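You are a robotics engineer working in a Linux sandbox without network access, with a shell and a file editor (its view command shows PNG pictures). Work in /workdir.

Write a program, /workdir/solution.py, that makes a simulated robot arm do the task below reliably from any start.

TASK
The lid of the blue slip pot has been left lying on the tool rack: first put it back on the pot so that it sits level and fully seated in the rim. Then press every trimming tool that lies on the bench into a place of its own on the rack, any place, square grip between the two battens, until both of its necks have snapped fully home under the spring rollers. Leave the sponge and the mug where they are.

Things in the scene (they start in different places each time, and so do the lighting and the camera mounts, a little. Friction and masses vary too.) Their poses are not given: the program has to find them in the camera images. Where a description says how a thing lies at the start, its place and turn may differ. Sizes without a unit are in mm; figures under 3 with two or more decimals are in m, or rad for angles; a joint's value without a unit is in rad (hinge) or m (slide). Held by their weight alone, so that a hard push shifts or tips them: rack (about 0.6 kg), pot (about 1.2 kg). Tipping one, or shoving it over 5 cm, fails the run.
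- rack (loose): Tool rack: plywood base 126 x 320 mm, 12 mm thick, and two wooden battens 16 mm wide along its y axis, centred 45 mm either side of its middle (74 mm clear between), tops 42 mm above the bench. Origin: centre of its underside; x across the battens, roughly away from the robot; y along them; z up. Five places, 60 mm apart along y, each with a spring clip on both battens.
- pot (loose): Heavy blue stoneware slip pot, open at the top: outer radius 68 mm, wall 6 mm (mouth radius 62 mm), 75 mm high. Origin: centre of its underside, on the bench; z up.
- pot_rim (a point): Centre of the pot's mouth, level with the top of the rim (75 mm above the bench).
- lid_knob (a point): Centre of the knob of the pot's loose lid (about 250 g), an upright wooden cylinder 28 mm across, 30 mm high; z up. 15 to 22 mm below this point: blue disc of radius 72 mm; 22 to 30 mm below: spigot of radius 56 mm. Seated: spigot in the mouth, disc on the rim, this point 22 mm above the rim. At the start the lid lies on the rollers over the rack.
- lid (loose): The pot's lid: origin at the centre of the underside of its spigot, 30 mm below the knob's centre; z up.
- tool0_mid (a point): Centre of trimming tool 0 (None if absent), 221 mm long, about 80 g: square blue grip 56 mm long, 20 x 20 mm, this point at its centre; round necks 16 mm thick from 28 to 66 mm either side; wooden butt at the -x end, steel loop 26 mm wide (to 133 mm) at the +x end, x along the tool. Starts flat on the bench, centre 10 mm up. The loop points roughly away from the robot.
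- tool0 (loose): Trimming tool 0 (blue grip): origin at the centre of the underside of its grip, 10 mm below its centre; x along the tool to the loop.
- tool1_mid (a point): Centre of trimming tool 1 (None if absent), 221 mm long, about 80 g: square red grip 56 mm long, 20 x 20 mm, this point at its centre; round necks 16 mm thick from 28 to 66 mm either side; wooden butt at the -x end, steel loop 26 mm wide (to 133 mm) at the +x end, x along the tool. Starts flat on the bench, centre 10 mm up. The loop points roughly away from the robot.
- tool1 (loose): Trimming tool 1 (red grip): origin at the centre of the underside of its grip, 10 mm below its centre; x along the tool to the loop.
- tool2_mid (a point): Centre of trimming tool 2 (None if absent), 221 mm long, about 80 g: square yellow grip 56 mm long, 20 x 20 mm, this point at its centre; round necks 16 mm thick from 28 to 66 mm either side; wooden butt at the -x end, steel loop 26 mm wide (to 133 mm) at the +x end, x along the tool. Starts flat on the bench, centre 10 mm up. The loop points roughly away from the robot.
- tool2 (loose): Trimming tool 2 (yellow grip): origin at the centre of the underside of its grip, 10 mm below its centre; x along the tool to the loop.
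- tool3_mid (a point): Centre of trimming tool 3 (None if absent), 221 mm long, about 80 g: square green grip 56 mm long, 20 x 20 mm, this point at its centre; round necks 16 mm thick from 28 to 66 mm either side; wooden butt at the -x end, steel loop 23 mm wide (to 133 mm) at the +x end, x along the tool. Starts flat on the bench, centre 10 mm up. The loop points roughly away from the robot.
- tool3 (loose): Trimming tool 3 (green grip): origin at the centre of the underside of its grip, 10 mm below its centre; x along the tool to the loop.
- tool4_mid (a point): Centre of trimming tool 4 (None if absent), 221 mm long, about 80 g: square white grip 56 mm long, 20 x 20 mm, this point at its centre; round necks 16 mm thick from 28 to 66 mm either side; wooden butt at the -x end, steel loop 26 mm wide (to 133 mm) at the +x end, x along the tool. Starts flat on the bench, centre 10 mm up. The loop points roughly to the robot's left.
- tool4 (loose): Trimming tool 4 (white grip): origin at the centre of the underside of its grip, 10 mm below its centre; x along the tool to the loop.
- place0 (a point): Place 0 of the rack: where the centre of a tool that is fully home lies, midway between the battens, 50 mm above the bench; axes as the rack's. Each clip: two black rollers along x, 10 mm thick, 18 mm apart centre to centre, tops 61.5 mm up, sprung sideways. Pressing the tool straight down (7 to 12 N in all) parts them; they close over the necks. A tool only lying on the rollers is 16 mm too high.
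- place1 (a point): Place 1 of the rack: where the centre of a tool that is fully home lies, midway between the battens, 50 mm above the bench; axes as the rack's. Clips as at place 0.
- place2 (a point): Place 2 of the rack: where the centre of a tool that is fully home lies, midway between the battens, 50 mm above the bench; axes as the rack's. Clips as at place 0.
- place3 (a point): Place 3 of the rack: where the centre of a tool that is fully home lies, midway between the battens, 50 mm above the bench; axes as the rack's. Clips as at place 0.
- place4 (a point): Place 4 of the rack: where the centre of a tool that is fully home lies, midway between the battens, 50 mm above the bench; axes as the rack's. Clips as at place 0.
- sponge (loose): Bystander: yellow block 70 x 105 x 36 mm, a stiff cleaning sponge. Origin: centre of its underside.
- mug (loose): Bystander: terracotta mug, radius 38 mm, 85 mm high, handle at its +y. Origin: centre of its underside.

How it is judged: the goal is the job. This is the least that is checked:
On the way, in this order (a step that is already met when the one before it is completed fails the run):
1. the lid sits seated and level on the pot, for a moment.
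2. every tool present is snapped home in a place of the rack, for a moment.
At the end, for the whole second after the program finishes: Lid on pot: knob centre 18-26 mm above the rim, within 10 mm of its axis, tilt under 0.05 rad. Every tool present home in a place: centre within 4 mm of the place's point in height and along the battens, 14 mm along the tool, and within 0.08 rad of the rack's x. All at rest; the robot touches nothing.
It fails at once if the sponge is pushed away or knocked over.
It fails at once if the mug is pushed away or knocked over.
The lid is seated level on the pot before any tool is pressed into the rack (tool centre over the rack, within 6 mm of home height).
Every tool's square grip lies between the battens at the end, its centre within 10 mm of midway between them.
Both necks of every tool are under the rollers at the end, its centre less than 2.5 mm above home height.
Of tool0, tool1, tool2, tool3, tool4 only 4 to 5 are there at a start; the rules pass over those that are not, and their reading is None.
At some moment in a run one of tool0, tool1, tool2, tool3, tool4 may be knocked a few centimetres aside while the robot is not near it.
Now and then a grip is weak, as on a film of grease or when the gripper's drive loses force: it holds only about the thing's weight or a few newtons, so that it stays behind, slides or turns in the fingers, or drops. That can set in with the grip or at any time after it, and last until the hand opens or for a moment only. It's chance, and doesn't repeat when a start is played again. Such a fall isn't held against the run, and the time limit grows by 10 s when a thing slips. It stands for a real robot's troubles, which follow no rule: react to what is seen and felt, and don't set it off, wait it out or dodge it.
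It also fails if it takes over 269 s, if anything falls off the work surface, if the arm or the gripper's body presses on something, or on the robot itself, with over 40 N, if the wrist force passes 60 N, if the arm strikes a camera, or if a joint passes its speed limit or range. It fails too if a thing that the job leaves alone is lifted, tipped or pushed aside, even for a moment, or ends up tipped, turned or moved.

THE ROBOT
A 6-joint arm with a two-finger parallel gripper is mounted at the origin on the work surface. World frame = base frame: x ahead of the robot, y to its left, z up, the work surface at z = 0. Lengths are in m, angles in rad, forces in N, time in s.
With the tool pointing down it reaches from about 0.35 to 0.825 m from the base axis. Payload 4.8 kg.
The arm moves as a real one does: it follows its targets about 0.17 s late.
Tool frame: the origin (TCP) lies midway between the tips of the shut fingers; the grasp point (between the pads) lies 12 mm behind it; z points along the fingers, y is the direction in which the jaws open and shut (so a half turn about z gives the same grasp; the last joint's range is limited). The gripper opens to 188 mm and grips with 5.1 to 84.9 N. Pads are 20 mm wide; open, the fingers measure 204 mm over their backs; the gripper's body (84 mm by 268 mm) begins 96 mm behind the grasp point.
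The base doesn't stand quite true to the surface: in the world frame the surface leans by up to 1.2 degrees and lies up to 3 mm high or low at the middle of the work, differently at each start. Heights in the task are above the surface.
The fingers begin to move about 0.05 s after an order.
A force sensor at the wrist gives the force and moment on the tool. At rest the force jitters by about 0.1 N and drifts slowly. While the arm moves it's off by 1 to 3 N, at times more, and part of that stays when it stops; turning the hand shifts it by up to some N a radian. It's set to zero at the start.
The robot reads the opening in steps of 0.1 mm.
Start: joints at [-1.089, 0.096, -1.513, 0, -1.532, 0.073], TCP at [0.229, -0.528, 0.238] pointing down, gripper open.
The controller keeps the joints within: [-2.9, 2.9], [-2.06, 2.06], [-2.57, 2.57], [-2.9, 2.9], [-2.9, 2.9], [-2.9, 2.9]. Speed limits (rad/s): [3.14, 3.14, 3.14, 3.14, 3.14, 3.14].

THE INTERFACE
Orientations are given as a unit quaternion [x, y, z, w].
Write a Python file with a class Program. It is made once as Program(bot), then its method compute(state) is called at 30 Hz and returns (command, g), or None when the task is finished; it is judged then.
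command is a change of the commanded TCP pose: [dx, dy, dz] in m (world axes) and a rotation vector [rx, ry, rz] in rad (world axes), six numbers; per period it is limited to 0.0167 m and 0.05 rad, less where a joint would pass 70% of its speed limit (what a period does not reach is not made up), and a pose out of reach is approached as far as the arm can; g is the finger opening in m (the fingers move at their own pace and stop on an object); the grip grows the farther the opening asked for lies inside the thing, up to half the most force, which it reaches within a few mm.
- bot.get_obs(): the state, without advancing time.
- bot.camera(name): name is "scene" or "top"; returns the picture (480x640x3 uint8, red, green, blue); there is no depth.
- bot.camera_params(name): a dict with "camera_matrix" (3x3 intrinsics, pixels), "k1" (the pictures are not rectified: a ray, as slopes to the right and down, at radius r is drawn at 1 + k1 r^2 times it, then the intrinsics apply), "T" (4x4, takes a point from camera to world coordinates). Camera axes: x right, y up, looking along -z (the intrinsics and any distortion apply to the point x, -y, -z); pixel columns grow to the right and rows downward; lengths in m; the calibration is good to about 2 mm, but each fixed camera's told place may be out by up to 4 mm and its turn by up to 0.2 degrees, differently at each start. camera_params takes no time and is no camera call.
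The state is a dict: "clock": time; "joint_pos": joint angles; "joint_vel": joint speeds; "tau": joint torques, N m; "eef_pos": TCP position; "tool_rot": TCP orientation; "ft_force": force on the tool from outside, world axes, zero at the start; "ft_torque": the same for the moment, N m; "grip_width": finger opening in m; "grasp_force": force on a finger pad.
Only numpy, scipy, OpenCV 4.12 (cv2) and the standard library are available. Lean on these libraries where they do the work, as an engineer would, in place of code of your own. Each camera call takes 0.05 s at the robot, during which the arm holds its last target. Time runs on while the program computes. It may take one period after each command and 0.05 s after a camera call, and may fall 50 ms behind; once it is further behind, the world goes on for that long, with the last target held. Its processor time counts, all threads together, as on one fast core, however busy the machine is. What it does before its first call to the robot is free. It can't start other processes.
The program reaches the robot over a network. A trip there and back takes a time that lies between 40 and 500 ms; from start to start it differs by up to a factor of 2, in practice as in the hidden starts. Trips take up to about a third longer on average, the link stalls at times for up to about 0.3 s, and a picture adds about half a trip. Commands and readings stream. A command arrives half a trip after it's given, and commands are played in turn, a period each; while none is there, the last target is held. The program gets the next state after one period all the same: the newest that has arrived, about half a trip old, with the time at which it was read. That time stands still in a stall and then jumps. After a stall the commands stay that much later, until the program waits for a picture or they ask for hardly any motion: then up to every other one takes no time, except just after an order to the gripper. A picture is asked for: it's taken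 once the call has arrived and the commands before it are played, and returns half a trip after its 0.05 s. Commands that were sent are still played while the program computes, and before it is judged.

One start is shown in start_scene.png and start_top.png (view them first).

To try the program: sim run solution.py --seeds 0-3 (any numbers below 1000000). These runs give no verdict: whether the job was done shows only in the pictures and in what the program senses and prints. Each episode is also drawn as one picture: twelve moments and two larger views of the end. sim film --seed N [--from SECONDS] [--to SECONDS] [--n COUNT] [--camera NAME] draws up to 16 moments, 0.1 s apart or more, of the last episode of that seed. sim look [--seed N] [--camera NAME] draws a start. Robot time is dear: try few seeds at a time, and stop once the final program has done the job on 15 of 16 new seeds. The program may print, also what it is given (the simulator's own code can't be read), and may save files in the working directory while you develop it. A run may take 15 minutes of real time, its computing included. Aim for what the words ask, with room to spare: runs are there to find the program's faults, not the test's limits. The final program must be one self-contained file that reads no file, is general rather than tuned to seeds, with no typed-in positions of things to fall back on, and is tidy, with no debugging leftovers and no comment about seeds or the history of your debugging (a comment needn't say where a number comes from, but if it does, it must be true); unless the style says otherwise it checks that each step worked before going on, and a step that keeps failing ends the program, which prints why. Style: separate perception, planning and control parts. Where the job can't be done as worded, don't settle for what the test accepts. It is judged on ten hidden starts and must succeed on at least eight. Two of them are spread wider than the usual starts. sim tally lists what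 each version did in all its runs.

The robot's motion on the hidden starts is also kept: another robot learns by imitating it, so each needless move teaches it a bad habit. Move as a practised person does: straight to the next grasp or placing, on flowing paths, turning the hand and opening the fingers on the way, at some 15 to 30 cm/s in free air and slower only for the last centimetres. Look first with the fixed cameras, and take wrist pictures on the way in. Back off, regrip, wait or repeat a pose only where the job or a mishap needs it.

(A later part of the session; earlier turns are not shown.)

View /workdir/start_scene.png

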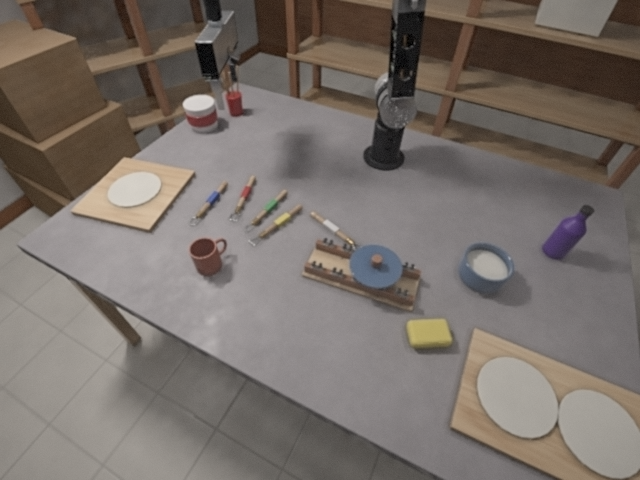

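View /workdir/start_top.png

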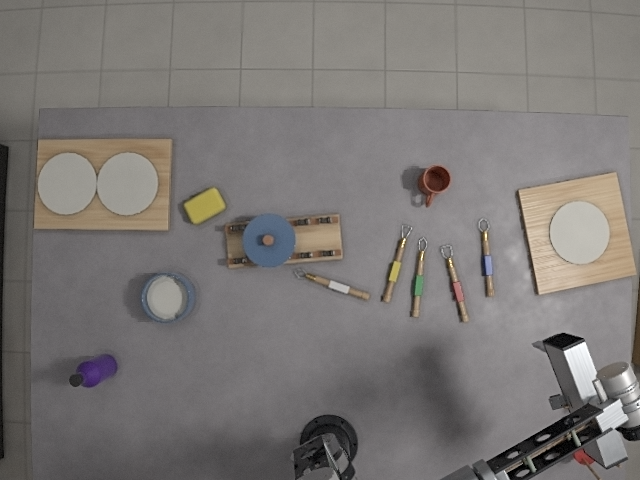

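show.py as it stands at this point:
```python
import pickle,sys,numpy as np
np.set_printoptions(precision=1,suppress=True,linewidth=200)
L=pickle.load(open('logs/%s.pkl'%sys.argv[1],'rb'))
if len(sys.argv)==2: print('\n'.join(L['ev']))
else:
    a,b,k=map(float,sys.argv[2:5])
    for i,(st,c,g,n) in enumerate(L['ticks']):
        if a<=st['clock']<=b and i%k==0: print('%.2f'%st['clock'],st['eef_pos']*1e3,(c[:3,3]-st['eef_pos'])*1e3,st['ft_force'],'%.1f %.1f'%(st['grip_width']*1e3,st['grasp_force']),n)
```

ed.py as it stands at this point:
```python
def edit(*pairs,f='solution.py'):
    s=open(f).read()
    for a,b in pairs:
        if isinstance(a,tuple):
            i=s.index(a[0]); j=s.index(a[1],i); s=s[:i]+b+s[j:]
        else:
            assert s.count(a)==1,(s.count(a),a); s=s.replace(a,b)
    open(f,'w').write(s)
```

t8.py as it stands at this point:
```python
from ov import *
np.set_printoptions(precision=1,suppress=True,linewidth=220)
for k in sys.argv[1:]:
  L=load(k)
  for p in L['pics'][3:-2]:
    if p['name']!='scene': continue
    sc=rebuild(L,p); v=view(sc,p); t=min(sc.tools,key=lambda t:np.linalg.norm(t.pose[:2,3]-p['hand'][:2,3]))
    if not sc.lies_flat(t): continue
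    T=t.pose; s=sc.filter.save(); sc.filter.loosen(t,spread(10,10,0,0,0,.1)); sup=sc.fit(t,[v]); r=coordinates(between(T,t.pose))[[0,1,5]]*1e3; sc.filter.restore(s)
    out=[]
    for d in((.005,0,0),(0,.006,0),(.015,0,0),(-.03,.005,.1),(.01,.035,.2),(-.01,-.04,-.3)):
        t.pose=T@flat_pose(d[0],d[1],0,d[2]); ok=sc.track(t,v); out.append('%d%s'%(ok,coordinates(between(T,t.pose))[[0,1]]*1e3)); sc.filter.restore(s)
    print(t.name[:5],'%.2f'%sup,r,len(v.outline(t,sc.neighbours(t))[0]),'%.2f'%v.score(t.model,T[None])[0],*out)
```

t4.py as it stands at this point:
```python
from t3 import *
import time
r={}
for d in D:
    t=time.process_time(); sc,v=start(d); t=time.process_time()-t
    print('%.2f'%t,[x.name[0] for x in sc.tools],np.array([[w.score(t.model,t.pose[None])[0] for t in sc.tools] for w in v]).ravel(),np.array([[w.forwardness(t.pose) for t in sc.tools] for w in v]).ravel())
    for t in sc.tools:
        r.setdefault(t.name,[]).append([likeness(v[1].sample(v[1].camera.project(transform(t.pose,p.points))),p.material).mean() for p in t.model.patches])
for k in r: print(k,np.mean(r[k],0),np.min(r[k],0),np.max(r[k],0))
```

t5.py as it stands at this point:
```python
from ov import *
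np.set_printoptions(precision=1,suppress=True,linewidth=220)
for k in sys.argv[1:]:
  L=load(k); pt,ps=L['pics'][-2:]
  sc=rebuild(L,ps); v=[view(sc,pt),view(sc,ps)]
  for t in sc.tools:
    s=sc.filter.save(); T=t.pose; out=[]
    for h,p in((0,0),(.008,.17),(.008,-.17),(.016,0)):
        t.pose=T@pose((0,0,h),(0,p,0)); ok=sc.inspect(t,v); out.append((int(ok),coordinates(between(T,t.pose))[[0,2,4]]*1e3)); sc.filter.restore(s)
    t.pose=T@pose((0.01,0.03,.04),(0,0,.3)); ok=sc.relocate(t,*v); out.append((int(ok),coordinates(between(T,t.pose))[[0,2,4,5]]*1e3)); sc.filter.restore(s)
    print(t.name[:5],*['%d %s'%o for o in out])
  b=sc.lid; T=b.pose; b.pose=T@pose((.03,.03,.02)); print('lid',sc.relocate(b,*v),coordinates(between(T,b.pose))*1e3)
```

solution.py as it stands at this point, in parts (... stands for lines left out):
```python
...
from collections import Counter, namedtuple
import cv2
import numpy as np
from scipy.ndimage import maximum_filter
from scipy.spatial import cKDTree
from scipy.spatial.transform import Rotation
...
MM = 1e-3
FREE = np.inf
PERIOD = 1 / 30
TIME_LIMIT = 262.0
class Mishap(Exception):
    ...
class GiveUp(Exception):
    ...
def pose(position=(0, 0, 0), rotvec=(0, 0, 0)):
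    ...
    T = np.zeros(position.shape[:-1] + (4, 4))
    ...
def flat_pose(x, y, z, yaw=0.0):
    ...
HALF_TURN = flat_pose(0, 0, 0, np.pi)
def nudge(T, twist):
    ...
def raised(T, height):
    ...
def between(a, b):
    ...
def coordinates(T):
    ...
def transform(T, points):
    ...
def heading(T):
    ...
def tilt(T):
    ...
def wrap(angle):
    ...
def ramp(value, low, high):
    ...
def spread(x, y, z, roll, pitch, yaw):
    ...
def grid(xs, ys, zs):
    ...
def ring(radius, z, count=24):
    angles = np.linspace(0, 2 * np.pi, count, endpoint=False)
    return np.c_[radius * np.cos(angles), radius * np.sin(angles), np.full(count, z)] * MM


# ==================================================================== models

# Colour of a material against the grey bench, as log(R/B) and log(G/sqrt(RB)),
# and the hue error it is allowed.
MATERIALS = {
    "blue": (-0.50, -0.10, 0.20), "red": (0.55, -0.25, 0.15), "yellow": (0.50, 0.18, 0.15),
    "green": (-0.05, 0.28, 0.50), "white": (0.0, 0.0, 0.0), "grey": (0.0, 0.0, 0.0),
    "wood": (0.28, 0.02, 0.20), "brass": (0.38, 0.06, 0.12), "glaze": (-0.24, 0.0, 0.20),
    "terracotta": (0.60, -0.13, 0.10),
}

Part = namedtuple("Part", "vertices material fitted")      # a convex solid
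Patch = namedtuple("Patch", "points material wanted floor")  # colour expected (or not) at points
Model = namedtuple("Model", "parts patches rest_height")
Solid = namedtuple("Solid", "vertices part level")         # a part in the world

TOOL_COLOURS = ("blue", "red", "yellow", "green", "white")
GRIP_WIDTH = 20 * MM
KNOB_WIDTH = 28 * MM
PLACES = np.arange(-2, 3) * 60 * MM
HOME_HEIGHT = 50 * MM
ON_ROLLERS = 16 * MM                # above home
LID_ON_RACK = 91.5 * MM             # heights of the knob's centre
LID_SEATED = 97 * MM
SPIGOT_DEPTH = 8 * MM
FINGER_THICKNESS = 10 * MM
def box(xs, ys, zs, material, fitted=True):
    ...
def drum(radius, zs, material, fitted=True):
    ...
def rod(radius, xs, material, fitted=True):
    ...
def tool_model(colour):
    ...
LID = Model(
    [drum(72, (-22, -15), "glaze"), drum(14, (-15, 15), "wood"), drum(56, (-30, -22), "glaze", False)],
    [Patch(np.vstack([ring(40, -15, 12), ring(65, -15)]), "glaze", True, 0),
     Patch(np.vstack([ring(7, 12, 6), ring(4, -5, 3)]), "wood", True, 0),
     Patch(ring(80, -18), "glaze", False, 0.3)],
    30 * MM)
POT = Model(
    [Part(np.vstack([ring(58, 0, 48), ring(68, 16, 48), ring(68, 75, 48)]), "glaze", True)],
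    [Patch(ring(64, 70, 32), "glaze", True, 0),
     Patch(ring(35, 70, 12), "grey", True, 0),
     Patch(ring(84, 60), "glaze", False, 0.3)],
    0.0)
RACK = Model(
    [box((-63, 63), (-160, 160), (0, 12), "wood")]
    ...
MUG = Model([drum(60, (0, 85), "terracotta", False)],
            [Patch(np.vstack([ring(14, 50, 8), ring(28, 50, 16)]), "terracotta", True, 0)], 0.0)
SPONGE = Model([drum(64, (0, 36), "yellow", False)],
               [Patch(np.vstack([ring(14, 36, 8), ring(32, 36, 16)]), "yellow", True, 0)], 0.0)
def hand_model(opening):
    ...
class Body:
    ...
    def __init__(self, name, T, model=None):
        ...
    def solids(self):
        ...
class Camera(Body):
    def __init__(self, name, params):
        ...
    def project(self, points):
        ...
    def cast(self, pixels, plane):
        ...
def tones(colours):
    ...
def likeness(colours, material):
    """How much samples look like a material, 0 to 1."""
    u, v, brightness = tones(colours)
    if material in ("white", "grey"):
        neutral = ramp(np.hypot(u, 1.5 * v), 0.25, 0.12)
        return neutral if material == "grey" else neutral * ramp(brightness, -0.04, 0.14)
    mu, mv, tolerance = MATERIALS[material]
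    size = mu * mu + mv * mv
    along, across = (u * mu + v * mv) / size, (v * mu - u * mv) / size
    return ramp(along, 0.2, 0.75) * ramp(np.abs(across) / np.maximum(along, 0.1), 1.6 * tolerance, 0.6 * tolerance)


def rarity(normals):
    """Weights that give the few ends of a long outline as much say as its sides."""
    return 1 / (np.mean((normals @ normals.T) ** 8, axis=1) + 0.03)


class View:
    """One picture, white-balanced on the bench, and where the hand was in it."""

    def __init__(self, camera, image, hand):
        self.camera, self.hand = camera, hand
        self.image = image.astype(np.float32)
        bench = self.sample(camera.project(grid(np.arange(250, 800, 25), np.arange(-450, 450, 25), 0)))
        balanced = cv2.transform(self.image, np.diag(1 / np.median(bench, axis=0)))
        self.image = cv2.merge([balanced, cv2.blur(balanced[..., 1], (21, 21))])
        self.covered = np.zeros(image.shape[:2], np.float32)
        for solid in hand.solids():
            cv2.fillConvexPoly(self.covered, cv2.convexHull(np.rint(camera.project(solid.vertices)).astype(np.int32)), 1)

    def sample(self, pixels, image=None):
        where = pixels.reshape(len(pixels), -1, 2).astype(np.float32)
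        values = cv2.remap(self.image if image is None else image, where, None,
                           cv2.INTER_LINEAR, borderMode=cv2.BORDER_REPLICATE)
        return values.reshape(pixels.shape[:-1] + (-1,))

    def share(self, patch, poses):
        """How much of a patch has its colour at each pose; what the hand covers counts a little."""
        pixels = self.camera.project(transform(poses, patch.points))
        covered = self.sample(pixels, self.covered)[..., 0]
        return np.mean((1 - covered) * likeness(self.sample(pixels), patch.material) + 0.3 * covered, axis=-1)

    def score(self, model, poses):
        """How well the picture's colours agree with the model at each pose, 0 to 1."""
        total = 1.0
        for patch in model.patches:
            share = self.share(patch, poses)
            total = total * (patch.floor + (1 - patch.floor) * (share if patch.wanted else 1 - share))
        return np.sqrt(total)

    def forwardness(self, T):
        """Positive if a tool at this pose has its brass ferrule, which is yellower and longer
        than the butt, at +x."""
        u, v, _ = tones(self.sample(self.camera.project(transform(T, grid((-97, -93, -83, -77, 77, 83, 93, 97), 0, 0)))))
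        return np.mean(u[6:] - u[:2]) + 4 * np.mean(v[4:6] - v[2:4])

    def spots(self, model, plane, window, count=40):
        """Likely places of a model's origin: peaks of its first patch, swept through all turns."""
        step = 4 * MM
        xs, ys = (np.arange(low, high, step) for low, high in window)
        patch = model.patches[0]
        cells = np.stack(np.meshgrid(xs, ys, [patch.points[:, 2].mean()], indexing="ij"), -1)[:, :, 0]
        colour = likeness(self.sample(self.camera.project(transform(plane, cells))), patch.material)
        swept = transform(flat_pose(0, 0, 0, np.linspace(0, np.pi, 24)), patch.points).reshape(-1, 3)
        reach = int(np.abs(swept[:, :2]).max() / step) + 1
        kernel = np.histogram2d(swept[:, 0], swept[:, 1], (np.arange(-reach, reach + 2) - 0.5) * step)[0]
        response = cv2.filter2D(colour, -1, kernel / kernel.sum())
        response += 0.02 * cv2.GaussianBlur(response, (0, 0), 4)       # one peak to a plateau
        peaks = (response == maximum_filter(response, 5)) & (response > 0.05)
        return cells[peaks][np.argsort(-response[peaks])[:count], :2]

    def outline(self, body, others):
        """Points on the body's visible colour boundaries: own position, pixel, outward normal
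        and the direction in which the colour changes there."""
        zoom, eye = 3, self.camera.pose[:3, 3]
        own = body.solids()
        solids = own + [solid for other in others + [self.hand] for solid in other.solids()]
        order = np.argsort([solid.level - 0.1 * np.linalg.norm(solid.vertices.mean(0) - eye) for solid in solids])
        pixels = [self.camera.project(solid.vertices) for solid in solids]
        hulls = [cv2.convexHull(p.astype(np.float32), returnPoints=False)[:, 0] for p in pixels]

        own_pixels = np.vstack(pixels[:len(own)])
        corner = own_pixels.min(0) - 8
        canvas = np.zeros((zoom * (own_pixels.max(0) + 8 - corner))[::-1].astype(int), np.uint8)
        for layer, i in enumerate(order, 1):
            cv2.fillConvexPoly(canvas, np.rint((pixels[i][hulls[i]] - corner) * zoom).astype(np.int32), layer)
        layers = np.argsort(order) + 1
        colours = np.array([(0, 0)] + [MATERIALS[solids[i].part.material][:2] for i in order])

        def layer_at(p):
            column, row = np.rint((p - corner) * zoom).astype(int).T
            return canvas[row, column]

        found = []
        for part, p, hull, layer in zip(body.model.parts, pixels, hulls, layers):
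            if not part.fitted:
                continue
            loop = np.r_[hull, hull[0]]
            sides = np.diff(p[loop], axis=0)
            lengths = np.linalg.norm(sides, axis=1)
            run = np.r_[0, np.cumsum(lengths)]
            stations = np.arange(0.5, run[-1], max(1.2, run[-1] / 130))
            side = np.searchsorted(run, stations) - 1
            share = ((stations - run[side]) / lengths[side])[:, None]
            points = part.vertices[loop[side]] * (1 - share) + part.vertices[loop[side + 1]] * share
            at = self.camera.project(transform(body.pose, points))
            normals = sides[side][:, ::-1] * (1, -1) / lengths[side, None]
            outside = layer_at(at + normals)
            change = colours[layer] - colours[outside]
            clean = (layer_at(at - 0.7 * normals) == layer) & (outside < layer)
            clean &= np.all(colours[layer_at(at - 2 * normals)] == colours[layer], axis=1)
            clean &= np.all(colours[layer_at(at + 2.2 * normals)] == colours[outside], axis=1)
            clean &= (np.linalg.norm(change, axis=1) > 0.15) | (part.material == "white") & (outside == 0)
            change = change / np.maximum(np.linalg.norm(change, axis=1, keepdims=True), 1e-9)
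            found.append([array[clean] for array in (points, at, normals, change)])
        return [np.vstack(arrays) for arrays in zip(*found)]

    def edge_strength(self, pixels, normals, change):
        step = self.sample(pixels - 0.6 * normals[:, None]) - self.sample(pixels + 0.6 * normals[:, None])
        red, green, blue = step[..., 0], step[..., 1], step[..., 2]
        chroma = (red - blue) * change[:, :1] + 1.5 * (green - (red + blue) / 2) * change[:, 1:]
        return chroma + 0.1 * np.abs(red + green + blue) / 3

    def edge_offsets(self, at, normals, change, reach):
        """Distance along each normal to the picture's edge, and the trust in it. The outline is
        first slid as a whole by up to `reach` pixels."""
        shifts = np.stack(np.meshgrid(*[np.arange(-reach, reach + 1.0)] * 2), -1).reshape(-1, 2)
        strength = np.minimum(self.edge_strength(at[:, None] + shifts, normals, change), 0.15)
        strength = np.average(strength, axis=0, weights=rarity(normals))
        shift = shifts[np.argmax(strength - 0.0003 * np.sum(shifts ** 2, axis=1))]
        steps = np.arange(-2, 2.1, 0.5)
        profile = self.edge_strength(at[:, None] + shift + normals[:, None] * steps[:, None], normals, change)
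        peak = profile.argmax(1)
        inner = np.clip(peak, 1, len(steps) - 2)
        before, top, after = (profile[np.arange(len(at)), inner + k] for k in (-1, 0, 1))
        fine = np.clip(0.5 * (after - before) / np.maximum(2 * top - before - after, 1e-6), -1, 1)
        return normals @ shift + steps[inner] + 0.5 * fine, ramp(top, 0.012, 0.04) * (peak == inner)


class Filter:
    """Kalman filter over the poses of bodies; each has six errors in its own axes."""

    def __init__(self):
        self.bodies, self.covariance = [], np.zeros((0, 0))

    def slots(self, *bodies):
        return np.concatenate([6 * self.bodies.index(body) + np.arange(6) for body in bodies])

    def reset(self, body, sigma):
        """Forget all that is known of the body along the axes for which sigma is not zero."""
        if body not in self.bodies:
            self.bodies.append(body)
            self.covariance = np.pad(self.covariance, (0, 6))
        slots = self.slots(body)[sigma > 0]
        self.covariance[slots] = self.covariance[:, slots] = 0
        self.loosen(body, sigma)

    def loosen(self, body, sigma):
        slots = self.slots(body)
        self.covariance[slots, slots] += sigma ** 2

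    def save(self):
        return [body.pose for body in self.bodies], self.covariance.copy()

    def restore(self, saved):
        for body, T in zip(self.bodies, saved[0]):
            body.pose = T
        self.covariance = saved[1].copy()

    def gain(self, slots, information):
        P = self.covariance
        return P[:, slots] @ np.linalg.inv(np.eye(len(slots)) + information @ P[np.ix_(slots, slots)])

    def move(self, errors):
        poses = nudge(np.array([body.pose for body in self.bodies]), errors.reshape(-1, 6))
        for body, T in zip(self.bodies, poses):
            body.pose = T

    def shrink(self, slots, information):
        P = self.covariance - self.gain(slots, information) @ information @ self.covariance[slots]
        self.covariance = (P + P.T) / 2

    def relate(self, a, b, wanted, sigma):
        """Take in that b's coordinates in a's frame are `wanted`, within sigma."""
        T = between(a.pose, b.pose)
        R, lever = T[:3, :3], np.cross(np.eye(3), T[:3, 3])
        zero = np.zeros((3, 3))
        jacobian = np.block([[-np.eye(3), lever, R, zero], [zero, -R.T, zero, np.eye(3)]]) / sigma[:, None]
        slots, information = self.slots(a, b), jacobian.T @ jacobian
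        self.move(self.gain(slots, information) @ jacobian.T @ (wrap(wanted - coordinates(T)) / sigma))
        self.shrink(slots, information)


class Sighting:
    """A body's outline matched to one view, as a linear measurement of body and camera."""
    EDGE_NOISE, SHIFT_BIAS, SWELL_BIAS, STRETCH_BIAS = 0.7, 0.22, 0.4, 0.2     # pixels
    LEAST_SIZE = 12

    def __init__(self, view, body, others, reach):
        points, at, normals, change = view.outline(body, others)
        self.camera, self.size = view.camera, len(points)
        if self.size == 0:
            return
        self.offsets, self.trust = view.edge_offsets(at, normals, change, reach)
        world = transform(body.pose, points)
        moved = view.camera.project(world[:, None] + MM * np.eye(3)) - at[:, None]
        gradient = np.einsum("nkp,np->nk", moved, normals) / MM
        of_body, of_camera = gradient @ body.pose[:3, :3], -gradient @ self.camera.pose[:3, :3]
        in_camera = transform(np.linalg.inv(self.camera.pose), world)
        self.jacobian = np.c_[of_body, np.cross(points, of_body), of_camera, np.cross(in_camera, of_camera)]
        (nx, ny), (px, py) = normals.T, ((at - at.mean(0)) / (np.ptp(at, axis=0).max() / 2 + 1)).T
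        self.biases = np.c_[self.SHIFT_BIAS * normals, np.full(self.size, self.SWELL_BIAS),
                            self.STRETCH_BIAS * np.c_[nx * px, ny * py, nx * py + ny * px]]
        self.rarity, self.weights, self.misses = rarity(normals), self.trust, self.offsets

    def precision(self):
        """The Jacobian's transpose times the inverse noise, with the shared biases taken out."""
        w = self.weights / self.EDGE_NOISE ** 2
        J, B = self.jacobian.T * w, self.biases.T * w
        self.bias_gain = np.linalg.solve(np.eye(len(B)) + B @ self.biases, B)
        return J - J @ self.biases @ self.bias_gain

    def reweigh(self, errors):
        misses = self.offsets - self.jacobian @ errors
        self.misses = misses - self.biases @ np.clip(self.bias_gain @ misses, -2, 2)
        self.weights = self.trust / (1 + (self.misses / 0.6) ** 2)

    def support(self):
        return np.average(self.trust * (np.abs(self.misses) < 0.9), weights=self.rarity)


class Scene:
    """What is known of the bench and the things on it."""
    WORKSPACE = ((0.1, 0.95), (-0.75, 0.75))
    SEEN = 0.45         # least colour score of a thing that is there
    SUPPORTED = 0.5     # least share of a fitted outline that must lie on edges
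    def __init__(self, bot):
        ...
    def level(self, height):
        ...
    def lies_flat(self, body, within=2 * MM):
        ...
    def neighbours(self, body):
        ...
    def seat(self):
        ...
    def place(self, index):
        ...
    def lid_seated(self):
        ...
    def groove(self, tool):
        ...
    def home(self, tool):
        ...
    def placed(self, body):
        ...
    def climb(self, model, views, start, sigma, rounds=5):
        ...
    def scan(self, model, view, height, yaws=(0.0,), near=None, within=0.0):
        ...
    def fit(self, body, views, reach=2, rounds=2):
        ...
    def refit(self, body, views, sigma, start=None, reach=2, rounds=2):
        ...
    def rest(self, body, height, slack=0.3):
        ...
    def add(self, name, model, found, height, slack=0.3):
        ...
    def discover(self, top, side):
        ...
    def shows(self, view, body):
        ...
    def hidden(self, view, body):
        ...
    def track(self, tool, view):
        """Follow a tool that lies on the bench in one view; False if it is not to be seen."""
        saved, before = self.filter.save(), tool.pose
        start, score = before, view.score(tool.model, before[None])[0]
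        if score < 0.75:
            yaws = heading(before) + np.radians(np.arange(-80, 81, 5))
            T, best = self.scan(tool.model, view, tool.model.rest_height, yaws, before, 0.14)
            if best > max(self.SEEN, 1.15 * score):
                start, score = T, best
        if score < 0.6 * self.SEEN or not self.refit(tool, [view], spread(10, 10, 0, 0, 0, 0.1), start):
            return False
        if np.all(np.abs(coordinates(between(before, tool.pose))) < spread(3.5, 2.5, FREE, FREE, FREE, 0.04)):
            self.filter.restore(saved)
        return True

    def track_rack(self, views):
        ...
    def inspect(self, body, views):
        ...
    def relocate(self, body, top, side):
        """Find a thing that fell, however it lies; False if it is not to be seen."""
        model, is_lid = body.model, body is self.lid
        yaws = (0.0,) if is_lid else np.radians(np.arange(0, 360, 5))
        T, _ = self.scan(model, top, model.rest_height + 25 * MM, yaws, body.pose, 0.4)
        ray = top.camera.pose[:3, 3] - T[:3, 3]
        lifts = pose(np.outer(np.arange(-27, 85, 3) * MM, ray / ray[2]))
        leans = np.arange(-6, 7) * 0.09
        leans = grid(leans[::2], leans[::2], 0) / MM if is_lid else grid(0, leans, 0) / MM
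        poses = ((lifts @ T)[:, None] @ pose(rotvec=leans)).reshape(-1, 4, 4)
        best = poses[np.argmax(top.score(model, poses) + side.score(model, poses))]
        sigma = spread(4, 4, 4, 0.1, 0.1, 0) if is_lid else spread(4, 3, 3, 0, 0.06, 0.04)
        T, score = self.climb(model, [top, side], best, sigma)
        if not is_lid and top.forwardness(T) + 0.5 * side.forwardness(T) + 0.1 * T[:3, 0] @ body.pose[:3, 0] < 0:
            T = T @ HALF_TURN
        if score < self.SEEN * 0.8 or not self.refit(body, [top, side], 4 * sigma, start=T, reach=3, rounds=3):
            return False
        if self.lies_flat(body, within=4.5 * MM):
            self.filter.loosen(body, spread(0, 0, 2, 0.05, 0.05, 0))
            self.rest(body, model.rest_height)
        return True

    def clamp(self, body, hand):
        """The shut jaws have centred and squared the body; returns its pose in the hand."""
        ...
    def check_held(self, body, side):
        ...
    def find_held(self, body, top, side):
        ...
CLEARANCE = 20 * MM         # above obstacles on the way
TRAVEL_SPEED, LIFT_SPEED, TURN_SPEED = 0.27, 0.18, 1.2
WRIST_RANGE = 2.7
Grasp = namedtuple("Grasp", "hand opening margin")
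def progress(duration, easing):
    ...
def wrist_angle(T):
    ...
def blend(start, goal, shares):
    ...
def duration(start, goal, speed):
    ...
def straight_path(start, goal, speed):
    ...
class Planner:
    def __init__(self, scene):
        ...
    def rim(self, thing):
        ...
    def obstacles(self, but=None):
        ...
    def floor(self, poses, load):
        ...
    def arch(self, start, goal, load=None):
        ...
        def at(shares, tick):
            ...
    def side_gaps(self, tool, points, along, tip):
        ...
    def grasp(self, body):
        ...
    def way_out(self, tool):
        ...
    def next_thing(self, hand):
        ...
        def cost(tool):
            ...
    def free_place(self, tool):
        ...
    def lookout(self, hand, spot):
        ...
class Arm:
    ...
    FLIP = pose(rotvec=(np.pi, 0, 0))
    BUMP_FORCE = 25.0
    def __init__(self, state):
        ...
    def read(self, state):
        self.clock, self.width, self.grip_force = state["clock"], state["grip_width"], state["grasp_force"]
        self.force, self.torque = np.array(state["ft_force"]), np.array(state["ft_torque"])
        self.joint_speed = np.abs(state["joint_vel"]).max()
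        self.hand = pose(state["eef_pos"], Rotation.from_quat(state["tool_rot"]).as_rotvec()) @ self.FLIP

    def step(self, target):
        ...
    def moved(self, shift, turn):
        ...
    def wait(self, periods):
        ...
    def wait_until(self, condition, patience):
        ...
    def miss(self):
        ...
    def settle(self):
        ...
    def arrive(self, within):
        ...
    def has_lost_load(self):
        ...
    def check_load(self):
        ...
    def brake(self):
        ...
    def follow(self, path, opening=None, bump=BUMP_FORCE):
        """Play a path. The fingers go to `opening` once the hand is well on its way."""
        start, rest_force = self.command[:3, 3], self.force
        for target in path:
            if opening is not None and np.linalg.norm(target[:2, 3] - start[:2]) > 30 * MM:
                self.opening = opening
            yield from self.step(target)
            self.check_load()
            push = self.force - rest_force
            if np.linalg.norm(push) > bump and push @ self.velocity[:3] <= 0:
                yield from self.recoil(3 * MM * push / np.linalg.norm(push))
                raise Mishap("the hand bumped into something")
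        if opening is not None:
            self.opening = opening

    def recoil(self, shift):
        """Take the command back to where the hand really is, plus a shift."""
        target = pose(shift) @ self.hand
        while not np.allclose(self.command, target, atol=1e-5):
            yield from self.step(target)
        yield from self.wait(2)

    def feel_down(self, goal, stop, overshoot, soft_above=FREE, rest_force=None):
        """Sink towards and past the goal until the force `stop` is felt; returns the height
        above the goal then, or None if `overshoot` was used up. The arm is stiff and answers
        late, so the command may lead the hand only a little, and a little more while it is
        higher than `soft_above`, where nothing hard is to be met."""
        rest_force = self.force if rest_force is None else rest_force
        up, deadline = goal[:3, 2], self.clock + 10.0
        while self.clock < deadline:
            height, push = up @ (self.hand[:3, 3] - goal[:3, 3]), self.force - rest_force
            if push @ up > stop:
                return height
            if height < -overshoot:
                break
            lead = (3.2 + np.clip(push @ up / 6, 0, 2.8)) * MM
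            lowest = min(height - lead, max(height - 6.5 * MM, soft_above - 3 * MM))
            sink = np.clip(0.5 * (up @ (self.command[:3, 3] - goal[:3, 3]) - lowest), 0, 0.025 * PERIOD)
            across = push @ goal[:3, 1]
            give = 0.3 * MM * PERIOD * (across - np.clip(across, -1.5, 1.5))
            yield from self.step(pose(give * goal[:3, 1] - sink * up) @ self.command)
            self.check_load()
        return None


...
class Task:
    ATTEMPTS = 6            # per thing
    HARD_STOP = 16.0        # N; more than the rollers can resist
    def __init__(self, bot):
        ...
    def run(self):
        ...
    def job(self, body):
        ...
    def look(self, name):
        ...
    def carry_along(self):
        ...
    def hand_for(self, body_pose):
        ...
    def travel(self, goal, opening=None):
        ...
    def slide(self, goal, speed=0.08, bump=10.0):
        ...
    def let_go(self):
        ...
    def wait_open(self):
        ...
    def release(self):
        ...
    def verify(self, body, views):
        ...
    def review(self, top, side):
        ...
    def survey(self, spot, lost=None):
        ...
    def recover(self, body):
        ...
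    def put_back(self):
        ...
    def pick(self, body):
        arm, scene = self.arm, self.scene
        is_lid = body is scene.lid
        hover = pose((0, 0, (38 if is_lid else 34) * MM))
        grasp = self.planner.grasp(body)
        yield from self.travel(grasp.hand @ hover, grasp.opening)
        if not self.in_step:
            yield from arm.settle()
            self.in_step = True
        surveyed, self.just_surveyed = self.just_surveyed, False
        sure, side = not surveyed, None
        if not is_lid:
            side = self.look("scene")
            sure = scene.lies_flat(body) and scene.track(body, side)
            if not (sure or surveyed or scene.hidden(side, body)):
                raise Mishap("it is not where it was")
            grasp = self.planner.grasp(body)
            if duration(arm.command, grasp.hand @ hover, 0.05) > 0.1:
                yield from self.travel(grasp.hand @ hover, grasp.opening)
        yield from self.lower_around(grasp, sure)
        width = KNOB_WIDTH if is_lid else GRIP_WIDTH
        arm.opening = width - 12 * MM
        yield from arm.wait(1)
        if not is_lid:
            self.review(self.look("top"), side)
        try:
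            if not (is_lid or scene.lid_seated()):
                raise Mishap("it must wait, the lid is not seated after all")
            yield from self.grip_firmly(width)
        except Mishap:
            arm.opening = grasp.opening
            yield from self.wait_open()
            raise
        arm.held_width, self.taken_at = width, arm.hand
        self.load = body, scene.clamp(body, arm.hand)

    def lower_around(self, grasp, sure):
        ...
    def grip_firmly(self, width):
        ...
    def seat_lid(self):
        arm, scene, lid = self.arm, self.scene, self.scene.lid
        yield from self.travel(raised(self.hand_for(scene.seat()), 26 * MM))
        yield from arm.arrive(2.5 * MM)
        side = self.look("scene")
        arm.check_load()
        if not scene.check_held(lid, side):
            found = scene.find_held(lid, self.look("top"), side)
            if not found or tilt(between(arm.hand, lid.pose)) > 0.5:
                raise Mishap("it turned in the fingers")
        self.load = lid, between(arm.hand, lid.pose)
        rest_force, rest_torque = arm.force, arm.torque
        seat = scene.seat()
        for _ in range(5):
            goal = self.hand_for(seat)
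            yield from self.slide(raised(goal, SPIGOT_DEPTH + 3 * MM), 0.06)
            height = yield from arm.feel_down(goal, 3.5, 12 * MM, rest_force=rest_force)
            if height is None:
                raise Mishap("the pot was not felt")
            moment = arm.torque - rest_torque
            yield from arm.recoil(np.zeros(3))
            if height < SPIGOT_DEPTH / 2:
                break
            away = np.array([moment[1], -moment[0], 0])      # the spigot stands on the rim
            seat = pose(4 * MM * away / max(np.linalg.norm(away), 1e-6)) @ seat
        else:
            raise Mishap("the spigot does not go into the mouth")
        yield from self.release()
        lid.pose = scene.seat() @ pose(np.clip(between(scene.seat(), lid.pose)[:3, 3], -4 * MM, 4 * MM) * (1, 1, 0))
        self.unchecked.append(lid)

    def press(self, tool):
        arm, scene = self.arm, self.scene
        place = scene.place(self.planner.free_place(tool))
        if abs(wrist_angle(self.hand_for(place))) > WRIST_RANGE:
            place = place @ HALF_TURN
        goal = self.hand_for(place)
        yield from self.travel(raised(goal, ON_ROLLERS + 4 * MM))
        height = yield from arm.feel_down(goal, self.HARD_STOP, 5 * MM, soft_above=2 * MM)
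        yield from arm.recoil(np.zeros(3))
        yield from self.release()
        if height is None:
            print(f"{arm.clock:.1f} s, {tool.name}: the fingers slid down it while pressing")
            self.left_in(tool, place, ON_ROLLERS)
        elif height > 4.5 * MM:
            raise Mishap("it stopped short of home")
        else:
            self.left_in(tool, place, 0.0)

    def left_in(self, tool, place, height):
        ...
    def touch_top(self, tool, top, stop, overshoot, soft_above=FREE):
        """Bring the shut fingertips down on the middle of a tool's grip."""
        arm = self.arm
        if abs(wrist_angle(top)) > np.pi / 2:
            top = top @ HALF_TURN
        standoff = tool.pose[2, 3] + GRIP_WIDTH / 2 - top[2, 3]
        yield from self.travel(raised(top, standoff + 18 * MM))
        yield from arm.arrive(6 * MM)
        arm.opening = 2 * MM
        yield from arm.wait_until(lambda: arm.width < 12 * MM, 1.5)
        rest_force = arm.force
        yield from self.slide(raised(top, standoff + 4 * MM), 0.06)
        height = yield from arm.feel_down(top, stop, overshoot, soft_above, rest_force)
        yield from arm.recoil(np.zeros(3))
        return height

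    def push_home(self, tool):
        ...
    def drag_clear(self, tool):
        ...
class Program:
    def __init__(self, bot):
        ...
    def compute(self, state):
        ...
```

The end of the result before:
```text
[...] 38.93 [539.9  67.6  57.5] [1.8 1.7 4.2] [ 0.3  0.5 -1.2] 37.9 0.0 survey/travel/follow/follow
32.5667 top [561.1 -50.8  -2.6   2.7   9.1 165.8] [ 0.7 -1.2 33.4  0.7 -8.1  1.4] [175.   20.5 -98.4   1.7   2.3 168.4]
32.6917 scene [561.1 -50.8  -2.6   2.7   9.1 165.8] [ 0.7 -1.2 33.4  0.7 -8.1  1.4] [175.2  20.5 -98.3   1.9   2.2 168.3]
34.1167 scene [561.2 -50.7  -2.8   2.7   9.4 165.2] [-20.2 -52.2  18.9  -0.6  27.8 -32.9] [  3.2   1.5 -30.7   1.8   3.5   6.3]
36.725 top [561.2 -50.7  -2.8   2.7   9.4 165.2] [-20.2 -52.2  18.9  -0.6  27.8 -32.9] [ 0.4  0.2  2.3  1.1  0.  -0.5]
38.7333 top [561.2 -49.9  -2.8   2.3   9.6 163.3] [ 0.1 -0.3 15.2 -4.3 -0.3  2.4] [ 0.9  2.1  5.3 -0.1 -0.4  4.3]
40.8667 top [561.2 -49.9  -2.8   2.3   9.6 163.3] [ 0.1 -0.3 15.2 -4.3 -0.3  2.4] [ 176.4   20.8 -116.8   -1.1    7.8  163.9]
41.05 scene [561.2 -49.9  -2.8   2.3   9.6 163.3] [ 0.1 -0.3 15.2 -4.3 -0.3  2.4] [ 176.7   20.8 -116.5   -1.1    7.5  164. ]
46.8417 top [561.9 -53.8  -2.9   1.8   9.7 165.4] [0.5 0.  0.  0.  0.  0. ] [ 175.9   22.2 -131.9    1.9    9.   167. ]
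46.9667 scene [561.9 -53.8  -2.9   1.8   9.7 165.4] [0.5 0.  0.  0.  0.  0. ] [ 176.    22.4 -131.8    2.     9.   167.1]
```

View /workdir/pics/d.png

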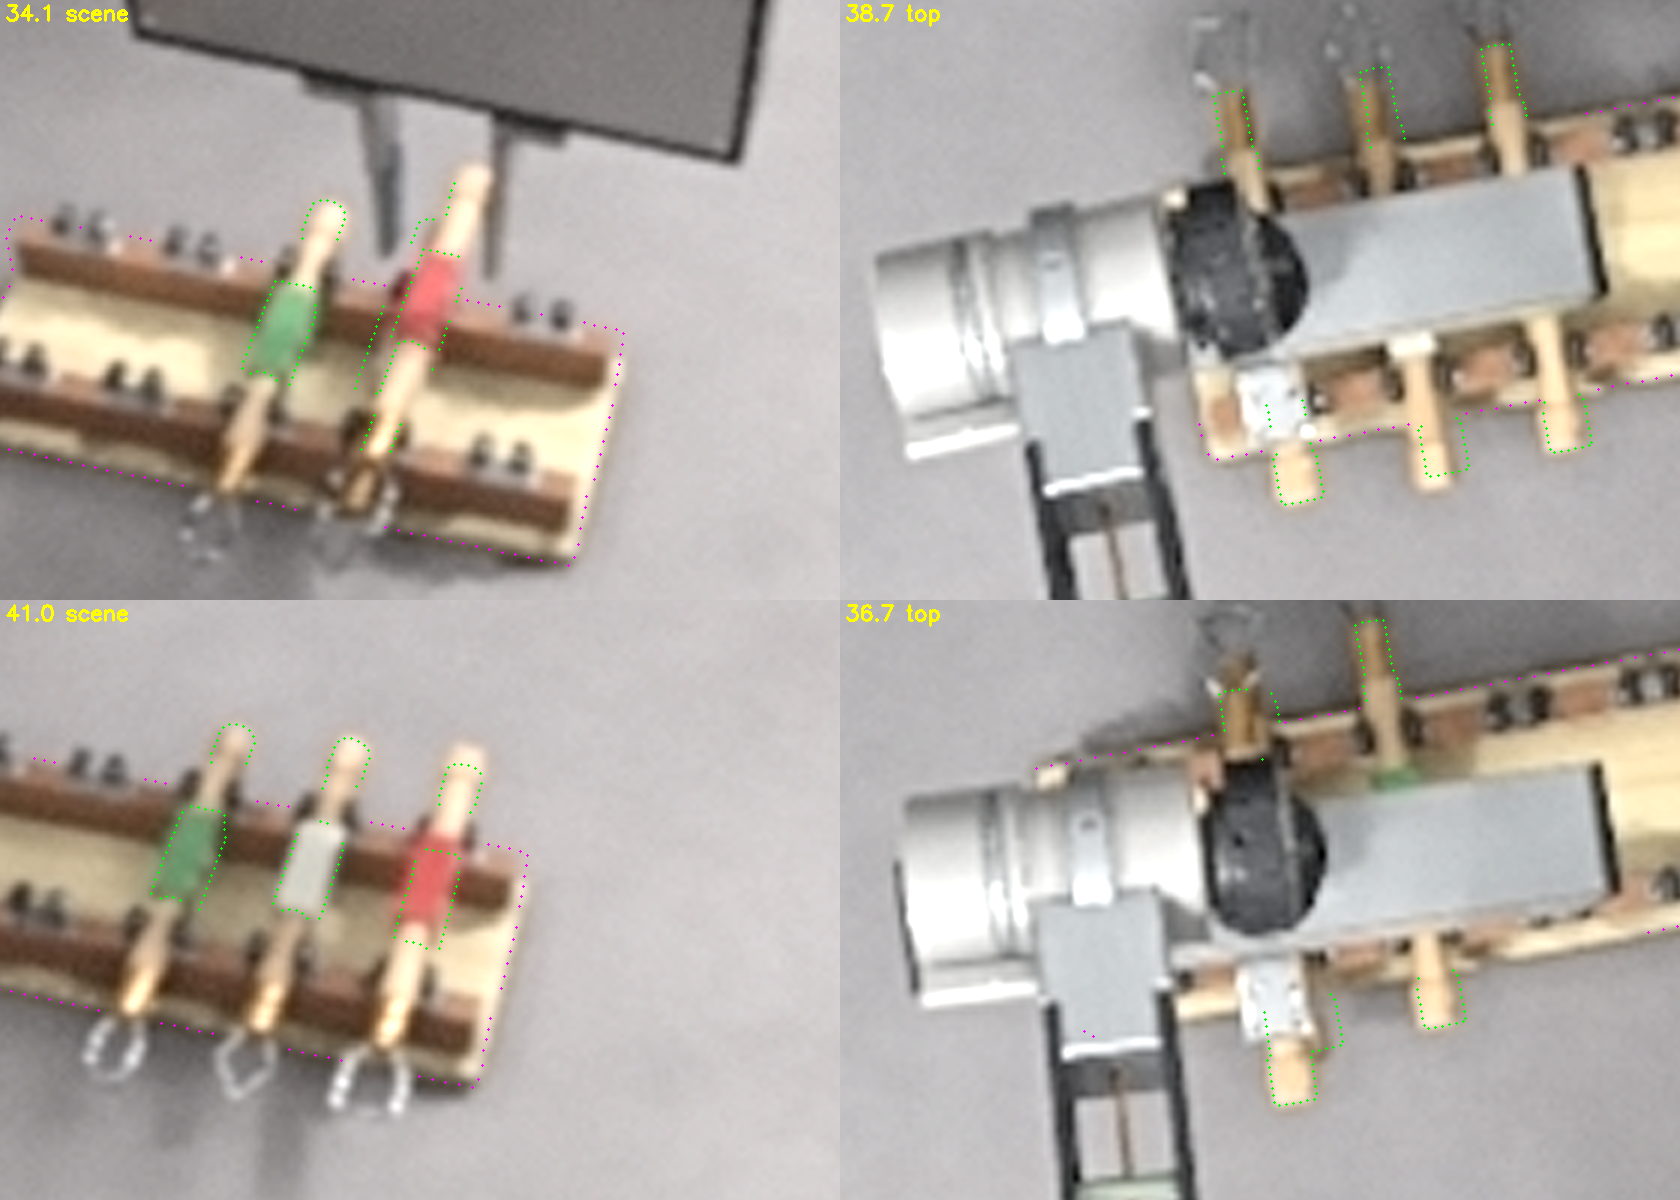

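```bash
cd /workdir; python3 show.py 06117 10.5 13.2 6 | cut -c1-100; python3 - <<'E'
from ed import edit
edit(
(('''# Colour of a material''','''Part = namedtuple'''),'''# A material against the grey bench: its hue as log(R/B) and log(G/sqrt(RB)), how much it counts
# as lighter at an edge, and the error of hue that is allowed.
MATERIALS = {
    "blue": (-0.50, -0.10, 0, 0.20), "red": (0.55, -0.25, 0, 0.15), "yellow": (0.50, 0.18, 0, 0.15),
    "green": (-0.05, 0.28, 0, 0.50), "white": (0, 0, 0.2, 0), "grey": (0, 0, 0, 0),
    "wood": (0.28, 0.02, 0, 0.20), "brass": (0.38, 0.06, 0, 0.12), "glaze": (-0.24, 0, 0, 0.20),
    "terracotta": (0.60, -0.13, 0, 0.10),
}

'''),
("mu, mv, tolerance = MAT","mu, mv, _, tolerance = MAT"),
("np.array([(0, 0)] + [MATERIALS[solids[i].part.material][:2]","np.array([(0, 0, 0)] + [MATERIALS[solids[i].part.material][:3]"),
('''(np.linalg.norm(change, axis=1) > 0.15) | (part.material == "white") & (outside == 0)''','''np.linalg.norm(change, axis=1) > 0.15'''),
('''* change[:, 1:]
        return chroma + 0.1 * np.abs(red + green + blue) / 3''','''* change[:, 1:2]
        light = (red + green + blue) / 3
        return chroma + 0.25 * light * change[:, 2:] + 0.1 * np.abs(light)'''),
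('''    def save(self):''','''    def spin(self, body, angle):
        """Turn the axes of a round body about its z."""
        turn, slots = flat_pose(0, 0, 0, angle), self.slots(body)
        change = np.eye(len(self.covariance))
        change[np.ix_(slots, slots)] = np.kron(np.eye(2), turn[:3, :3].T)
        body.pose, self.covariance = body.pose @ turn, change @ self.covariance @ change.T

    def save(self):'''),
('''            self.rest(body, model.rest_height)
        return True
''','''            self.rest(body, model.rest_height)
        elif is_lid and tilt(body.pose) > 0.12:     # y level, so that the hand's long body is too
            self.filter.spin(body, np.arctan(body.pose[2, 1] / body.pose[2, 0]))
        return True
'''),
('''            if best > max(self.SEEN, 1.15 * score):
                start, score = T, best
        if score < 0.6 * self.SEEN or not self.refit(tool, [view], spread(10, 10, 0, 0, 0, 0.1), start):
            return False
''','''            if best > max(self.GLIMPSED, 1.25 * score):
                start, score = T, best
        if score < self.GLIMPSED:
            return False
        if not self.refit(tool, [view], spread(10, 10, 0, 0, 0, 0.1), start):
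            return start is before
'''),
("    SUPPORTED = 0.5 ","    GLIMPSED = 0.28     # the same, where the fingers may cover or shade it\n    SUPPORTED = 0.5 "),
('''        start, rest_force = self.command[:3, 3], self.force
''','''        start = self.command[:3, 3]
'''),
('''            push = self.force - rest_force
            if np.linalg.norm(push) > bump and push @ self.velocity[:3] <= 0:
                yield from self.recoil(3 * MM * push / np.linalg.norm(push))
''','''            push, shift = np.linalg.norm(self.force), self.velocity[:3]
            if -self.force @ shift > bump * np.linalg.norm(shift) or push > bump + 15.0:
                yield from self.recoil(3 * MM * self.force / push)
'''),
('''    def feel_down(self, goal, stop, overshoot, soft_above=FREE, rest_force=None):''','''    def ease_off(self):
        yield from self.recoil(np.array([0, 0, 1 * MM]))

    def feel_down(self, goal, stop, overshoot, soft_above=FREE, rest_force=None):'''),
(('''        rest_force, rest_torque = arm''','''        self.unchecked.append(lid)'''),'''        rest_force, goal = arm.force, self.hand_for(scene.seat())
        yield from self.slide(raised(goal, SPIGOT_DEPTH + 3 * MM), 0.06)
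        height = yield from arm.feel_down(goal, 3.5, 8 * MM, rest_force=rest_force)
        if height is None:
            raise Mishap("the pot was not felt")
        yield from arm.recoil(np.zeros(3))
        yield from self.release()
        if height > SPIGOT_DEPTH / 2:
            raise Mishap("it met the pot too soon")
        lid.pose = scene.seat()
'''),
('''soft_above=2 * MM)
        yield from arm.recoil(np.zeros(3))''','''soft_above=2 * MM)
        yield from arm.ease_off()'''),
('''soft_above, rest_force)
        yield from arm.recoil(np.zeros(3))''','''soft_above, rest_force)
        yield from arm.recoil(np.zeros(3))'''),
("sure, side = not surveyed, None","sure, side = True, None"),
('''        self.force, self.torque = np.array(state["ft_force"]), np.array(state["ft_torque"])
''','''        self.force = np.array(state["ft_force"])
'''),
)
E
python3 t8.py 06117 91954 90947 2>&1 | grep white;  python3 t4.py | head -12 | cut -c1-50; python3 t5.py 06117 91954 90947 | grep white
(cat inj.py; cat <<'E'
FAULTS=[{0:.17,3:.0001},{0:.02,2:.2,4:.04},{0:.13,3:.1,5:.025},{0:.045,2:.25,3:.06}]
# lid aimed 9 mm off on its first placing
_seat=Scene.seat; _c=[0]
_sl=Task.seat_lid
def seat_lid(self):
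    _c[0]+=1
    if _c[0]==2: print('inject miss'); Scene.seat=lambda s:pose((.003,.009,0))@_seat(s)
    try: yield from _sl(self)
    finally: Scene.seat=_seat
Task.seat_lid=seat_lid
E
) > inj2.py; python3 mkdev.py inj2.py; sim run dev.py --seeds 12-15
```

```text
10.57 [576.4 164.1  83. ] [ -3.3  -6.5 -12.8] [-1.3 -0.9  0.4] 60.0 0.2 pick/lower_around/slide/foll
10.77 [576.4 161.2  75.6] [-3.4 -3.8 -5.7] [ 0.  -1.8  4.5] 60.0 1.7 pick/lower_around/fd/feel_down
10.97 [574.5 156.3  69.5] [-1.8 -0.1 -2.5] [-0.7 -0.3 -0.5] 60.0 0.0 pick/lower_around/fd/feel_down
11.17 [574.  156.4  67.7] [-1.6 -0.9 -2.5] [-0.7 -0.8  1.6] 60.0 0.8 pick/lower_around/fd/feel_down
11.37 [573.7 155.3  65.6] [-1.5 -0.8 -2.5] [-0.5 -1.1  1.8] 60.0 0.8 pick/lower_around/fd/feel_down
11.57 [573.3 154.4  63.4] [-1.4 -1.  -2.6] [ 0.2 -1.1  4.1] 60.0 1.6 pick/lower_around/fd/feel_down
11.78 [573.1 153.5  61.3] [-1.4 -1.  -2.6] [ 1.  -2.1  5.4] 60.0 2.1 pick/lower_around/fd/feel_down
11.97 [573.  152.7  59.6] [-1.5 -1.1 -2.8] [ 1.5 -2.2  5.8] 60.0 2.4 pick/lower_around/fd/feel_down
12.17 [572.8 151.9  57.7] [-1.5 -1.1 -2.8] [ 1.6 -2.7  6.7] 59.9 2.8 pick/lower_around/fd/feel_down
12.37 [572.6 151.   55.8] [-1.6 -1.2 -2.9] [ 1.6 -2.5  7.7] 59.9 3.1 pick/lower_around/fd/feel_down
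12.57 [572.4 150.   53.9] [-1.7 -1.2 -3. ] [ 1.7 -2.1  7.6] 59.9 3.0 pick/lower_around/fd/feel_down
12.77 [572.3 149.1  52. ] [-1.8 -1.1 -3. ] [ 1.7 -2.6  7.8] 59.9 3.1 pick/lower_around/fd/feel_down
12.97 [572.1 148.1  50.1] [-1.7 -0.7 -2. ] [ 2.1 -3.   8.3] 59.9 3.1 pick/grip_firmly/wait_until
13.17 [569.7 148.8  46.6] [ 0.7 -1.3  1.5] [-1.6 -3.4  3.8] 31.8 0.9 pick/grip_firmly/wait_until
white 0.77 [-1.1  0.6  6.3] 103 0.71 1[-1.3  0.6] 1[-1.2  0.7] 1[-1.2  0.6] 1[-1.3  0.7] 1[-1.2  0.7] 0[-10. -40.]
white 0.83 [-0.3  0.7 -3.9] 102 0.85 1[-0.5  0.6] 1[-0.3  0.7] 1[-0.3  0.6] 1[-0.5  0.7] 1[-0.4  0.7] 0[-10. -40.]
white 0.88 [-0.5  0.9  4.1] 95 0.66 1[-0.7  1. ] 0[0. 6.] 0[15.  0.] 0[-30.   5.] 0[10. 35.] 0[-10. -40.]
white 0.81 [-0.1  0.8 -1.6] 103 0.83 1[-0.2  0.8] 1[-0.2  0.8] 1[0.1 0.9] 1[-0.   0.9] 1[-0.2  0.9] 0[-10. -40.]
white 0.79 [ 0.  -0.8 32.6] 56 0.37 0[5. 0.] 0[0. 6.] 0[15.  0.] 0[-30.   5.] 0[10. 35.] 0[-10. -40.]
white 0.87 [-0.8  0.1 -1.5] 103 0.91 1[-0.9  0.1] 1[-0.7  0.2] 1[-0.8  0.1] 1[-0.8  0.2] 1[-0.8  0.2] 1[-0.8  0.2]
white 0.81 [-0.3  0.3 17.5] 58 0.41 0[5. 0.] 0[-0.  6.] 0[15.  0.] 0[-30.   5.] 0[10. 35.] 0[-10. -40.]
white 0.83 [ 0.1 -0.3  7.8] 54 0.45 1[-0.3 -0.1] 1[0.7 9. ] 1[ 0.1 -0.4] 1[0.5 9.1] 1[0.6 8.8] 1[0.7 8.9]
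white 0.80 [-0.2  0.9 -6. ] 114 0.86 1[-0.3  0.8] 1[-0.3  0.9] 1[-0.2  0.7] 0[-30.   5.] 0[10. 35.] 0[-10. -40.]
white 0.85 [-0.1 -1.  34.5] 64 0.42 0[ 5. -0.] 0[-0.  6.] 0[15.  0.] 0[-30.   5.] 0[10. 35.] 0[-10. -40.]
white 0.42 [-0.  -5.6 67.2] 32 0.00 0[ 5. -0.] 0[0. 6.] 0[15. -0.] 0[-30.   5.] 0[10. 35.] 0[-10. -40.]
white 0.96 [ 0.2  1.5 -5.6] 98 0.91 1[0.4 1.4] 1[0.3 1.5] 1[0.2 1.5] 1[0.3 1.5] 1[0.3 1.5] 1[0.3 1.5]
white 0.95 [  0.5   2.3 -17.6] 57 0.37 1[0.2 1.6] 1[0.7 1.8] 1[0.3 1.9] 1[0.7 1.7] 1[0.4 1.5] 1[0.6 2. ]
0.69 ['b', 'y', 'g', 'w'] [0.96 1.   0.97 1.   0.7
1.13 ['b', 'r', 'g', 'w'] [1.   1.   0.99 1.   0.6
0.72 ['b', 'r', 'y', 'g'] [1.   1.   1.   0.98 0.7
0.68 ['b', 'r', 'y', 'g'] [0.99 0.98 1.   0.98 0.5
0.66 ['b', 'r', 'y', 'g'] [0.99 0.98 0.97 0.99 0.7
0.64 ['b', 'r', 'y', 'g', 'w'] [1.   1.   0.99 1. 
0.66 ['b', 'r', 'y', 'g', 'w'] [0.94 0.99 1.   1. 
0.57 ['b', 'r', 'y', 'g'] [0.98 1.   0.98 1.   0.6
0.63 ['b', 'r', 'y', 'g'] [0.99 0.99 0.98 1.   0.7
0.59 ['b', 'r', 'y', 'g', 'w'] [1.   1.   1.   1. 
0.58 ['b', 'r', 'g', 'w'] [1.   1.   0.98 1.   0.7
0.54 ['b', 'r', 'y', 'w'] [0.91 0.96 1.   1.   0.6
white 1 [ -0.4   0.8 -21.3] 1 [ -0.3   0.9 -16.5] 1 [ -0.1   2.  -32.1] 1 [ -0.1   1.9 -24.6] 1 [ -0.7   0.4 -22.8  -6.1]
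white 1 [ -0.2   0.3 -24.3] 1 [ -0.1   0.3 -23.2] 1 [  0.1   0.6 -31.2] 1 [ -0.    0.7 -31.5] 1 [ -0.    0.6 -30.4  -1.8]
white 1 [  1.6   2.7 -39.6] 1 [  1.7   2.8 -26.8] 1 [  1.8   2.9 -48.6] 1 [  1.7   3.1 -32.7] 1 [  1.6   2.2 -42.8  -1.5]
seed 12: ran (76.33 s, 3.36 s of it while the program computed)
  peaks (forces smoothed over 0.04 s; joint_speed as a share of its limit): {'wrist_N': 19.48, 'joint_speed': 0.38}
  printed:
    inject drop 0.13
    8.3 s, lid: it slipped out of the fingers
    inject miss
    16.4 s, lid: it met the pot too soon
    inject drop 0.1
    37.9 s, yellow tool: it slipped out of the fingers
    inject drop 0.025
    54.2 s, red tool: it slipped out of the fingers
    Done: the lid is on the pot and 4 tools are in the rack.
    log 56614
seed 13: ran (73.71 s, 3.19 s of it while the program computed)
  peaks (forces smoothed over 0.04 s; joint_speed as a share of its limit): {'wrist_N': 19.46, 'joint_speed': 0.5}
  printed:
    inject drop 0.02
    8.4 s, lid: it slipped out of the fingers
    inject miss
    17.0 s, lid: it met the pot too soon
    inject drop 0.2
    37.3 s, red tool: it slipped out of the fingers
    inject drop 0.04
    51.8 s, blue tool: it slipped out of the fingers
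    Done: the lid is on the pot and 4 tools are in the rack.
    log 53349
seed 14: ran (76.56 s, 3.12 s of it while the program computed)
  peaks (forces smoothed over 0.04 s; joint_speed as a share of its limit): {'wrist_N': 23.49, 'joint_speed': 0.26}
  printed:
    inject drop 0.02
    7.7 s, lid: it slipped out of the fingers
    inject miss
    15.5 s, lid: it met the pot too soon
    32.1 s, yellow tool: the fingers slid down it while pressing
    inject drop 0.2
    38.9 s, blue tool: it slipped out of the fingers
    inject drop 0.04
    50.8 s, green tool: it slipped out of the fingers
    59.5 s, green tool: it stopped short of home
    Done: the lid is on the pot and 4 tools are in the rack.
    log 21021
seed 15: ran (73.38 s, 3.25 s of it while the program computed)
  peaks (forces smoothed over 0.04 s; joint_speed as a share of its limit): {'wrist_N': 21.92, 'joint_speed': 0.52}
  printed:
    inject drop 0.045
    8.2 s, lid: it slipped out of the fingers
    inject miss
    16.6 s, lid: it met the pot too soon
    inject drop 0.25
    37.0 s, red tool: it slipped out of the fingers
    inject drop 0.06
    43.6 s, red tool: it slipped out of the fingers
    Done: the lid is on the pot and 4 tools are in the rack.
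    log 51515
seed 12 drawn, picture: /workdir/pics/film_28_12.png
seed 13 drawn, picture: /workdir/pics/film_28_13.png
seed 14 drawn, picture: /workdir/pics/film_28_14.png
seed 15 drawn, picture: /workdir/pics/film_28_15.png
4 run
```

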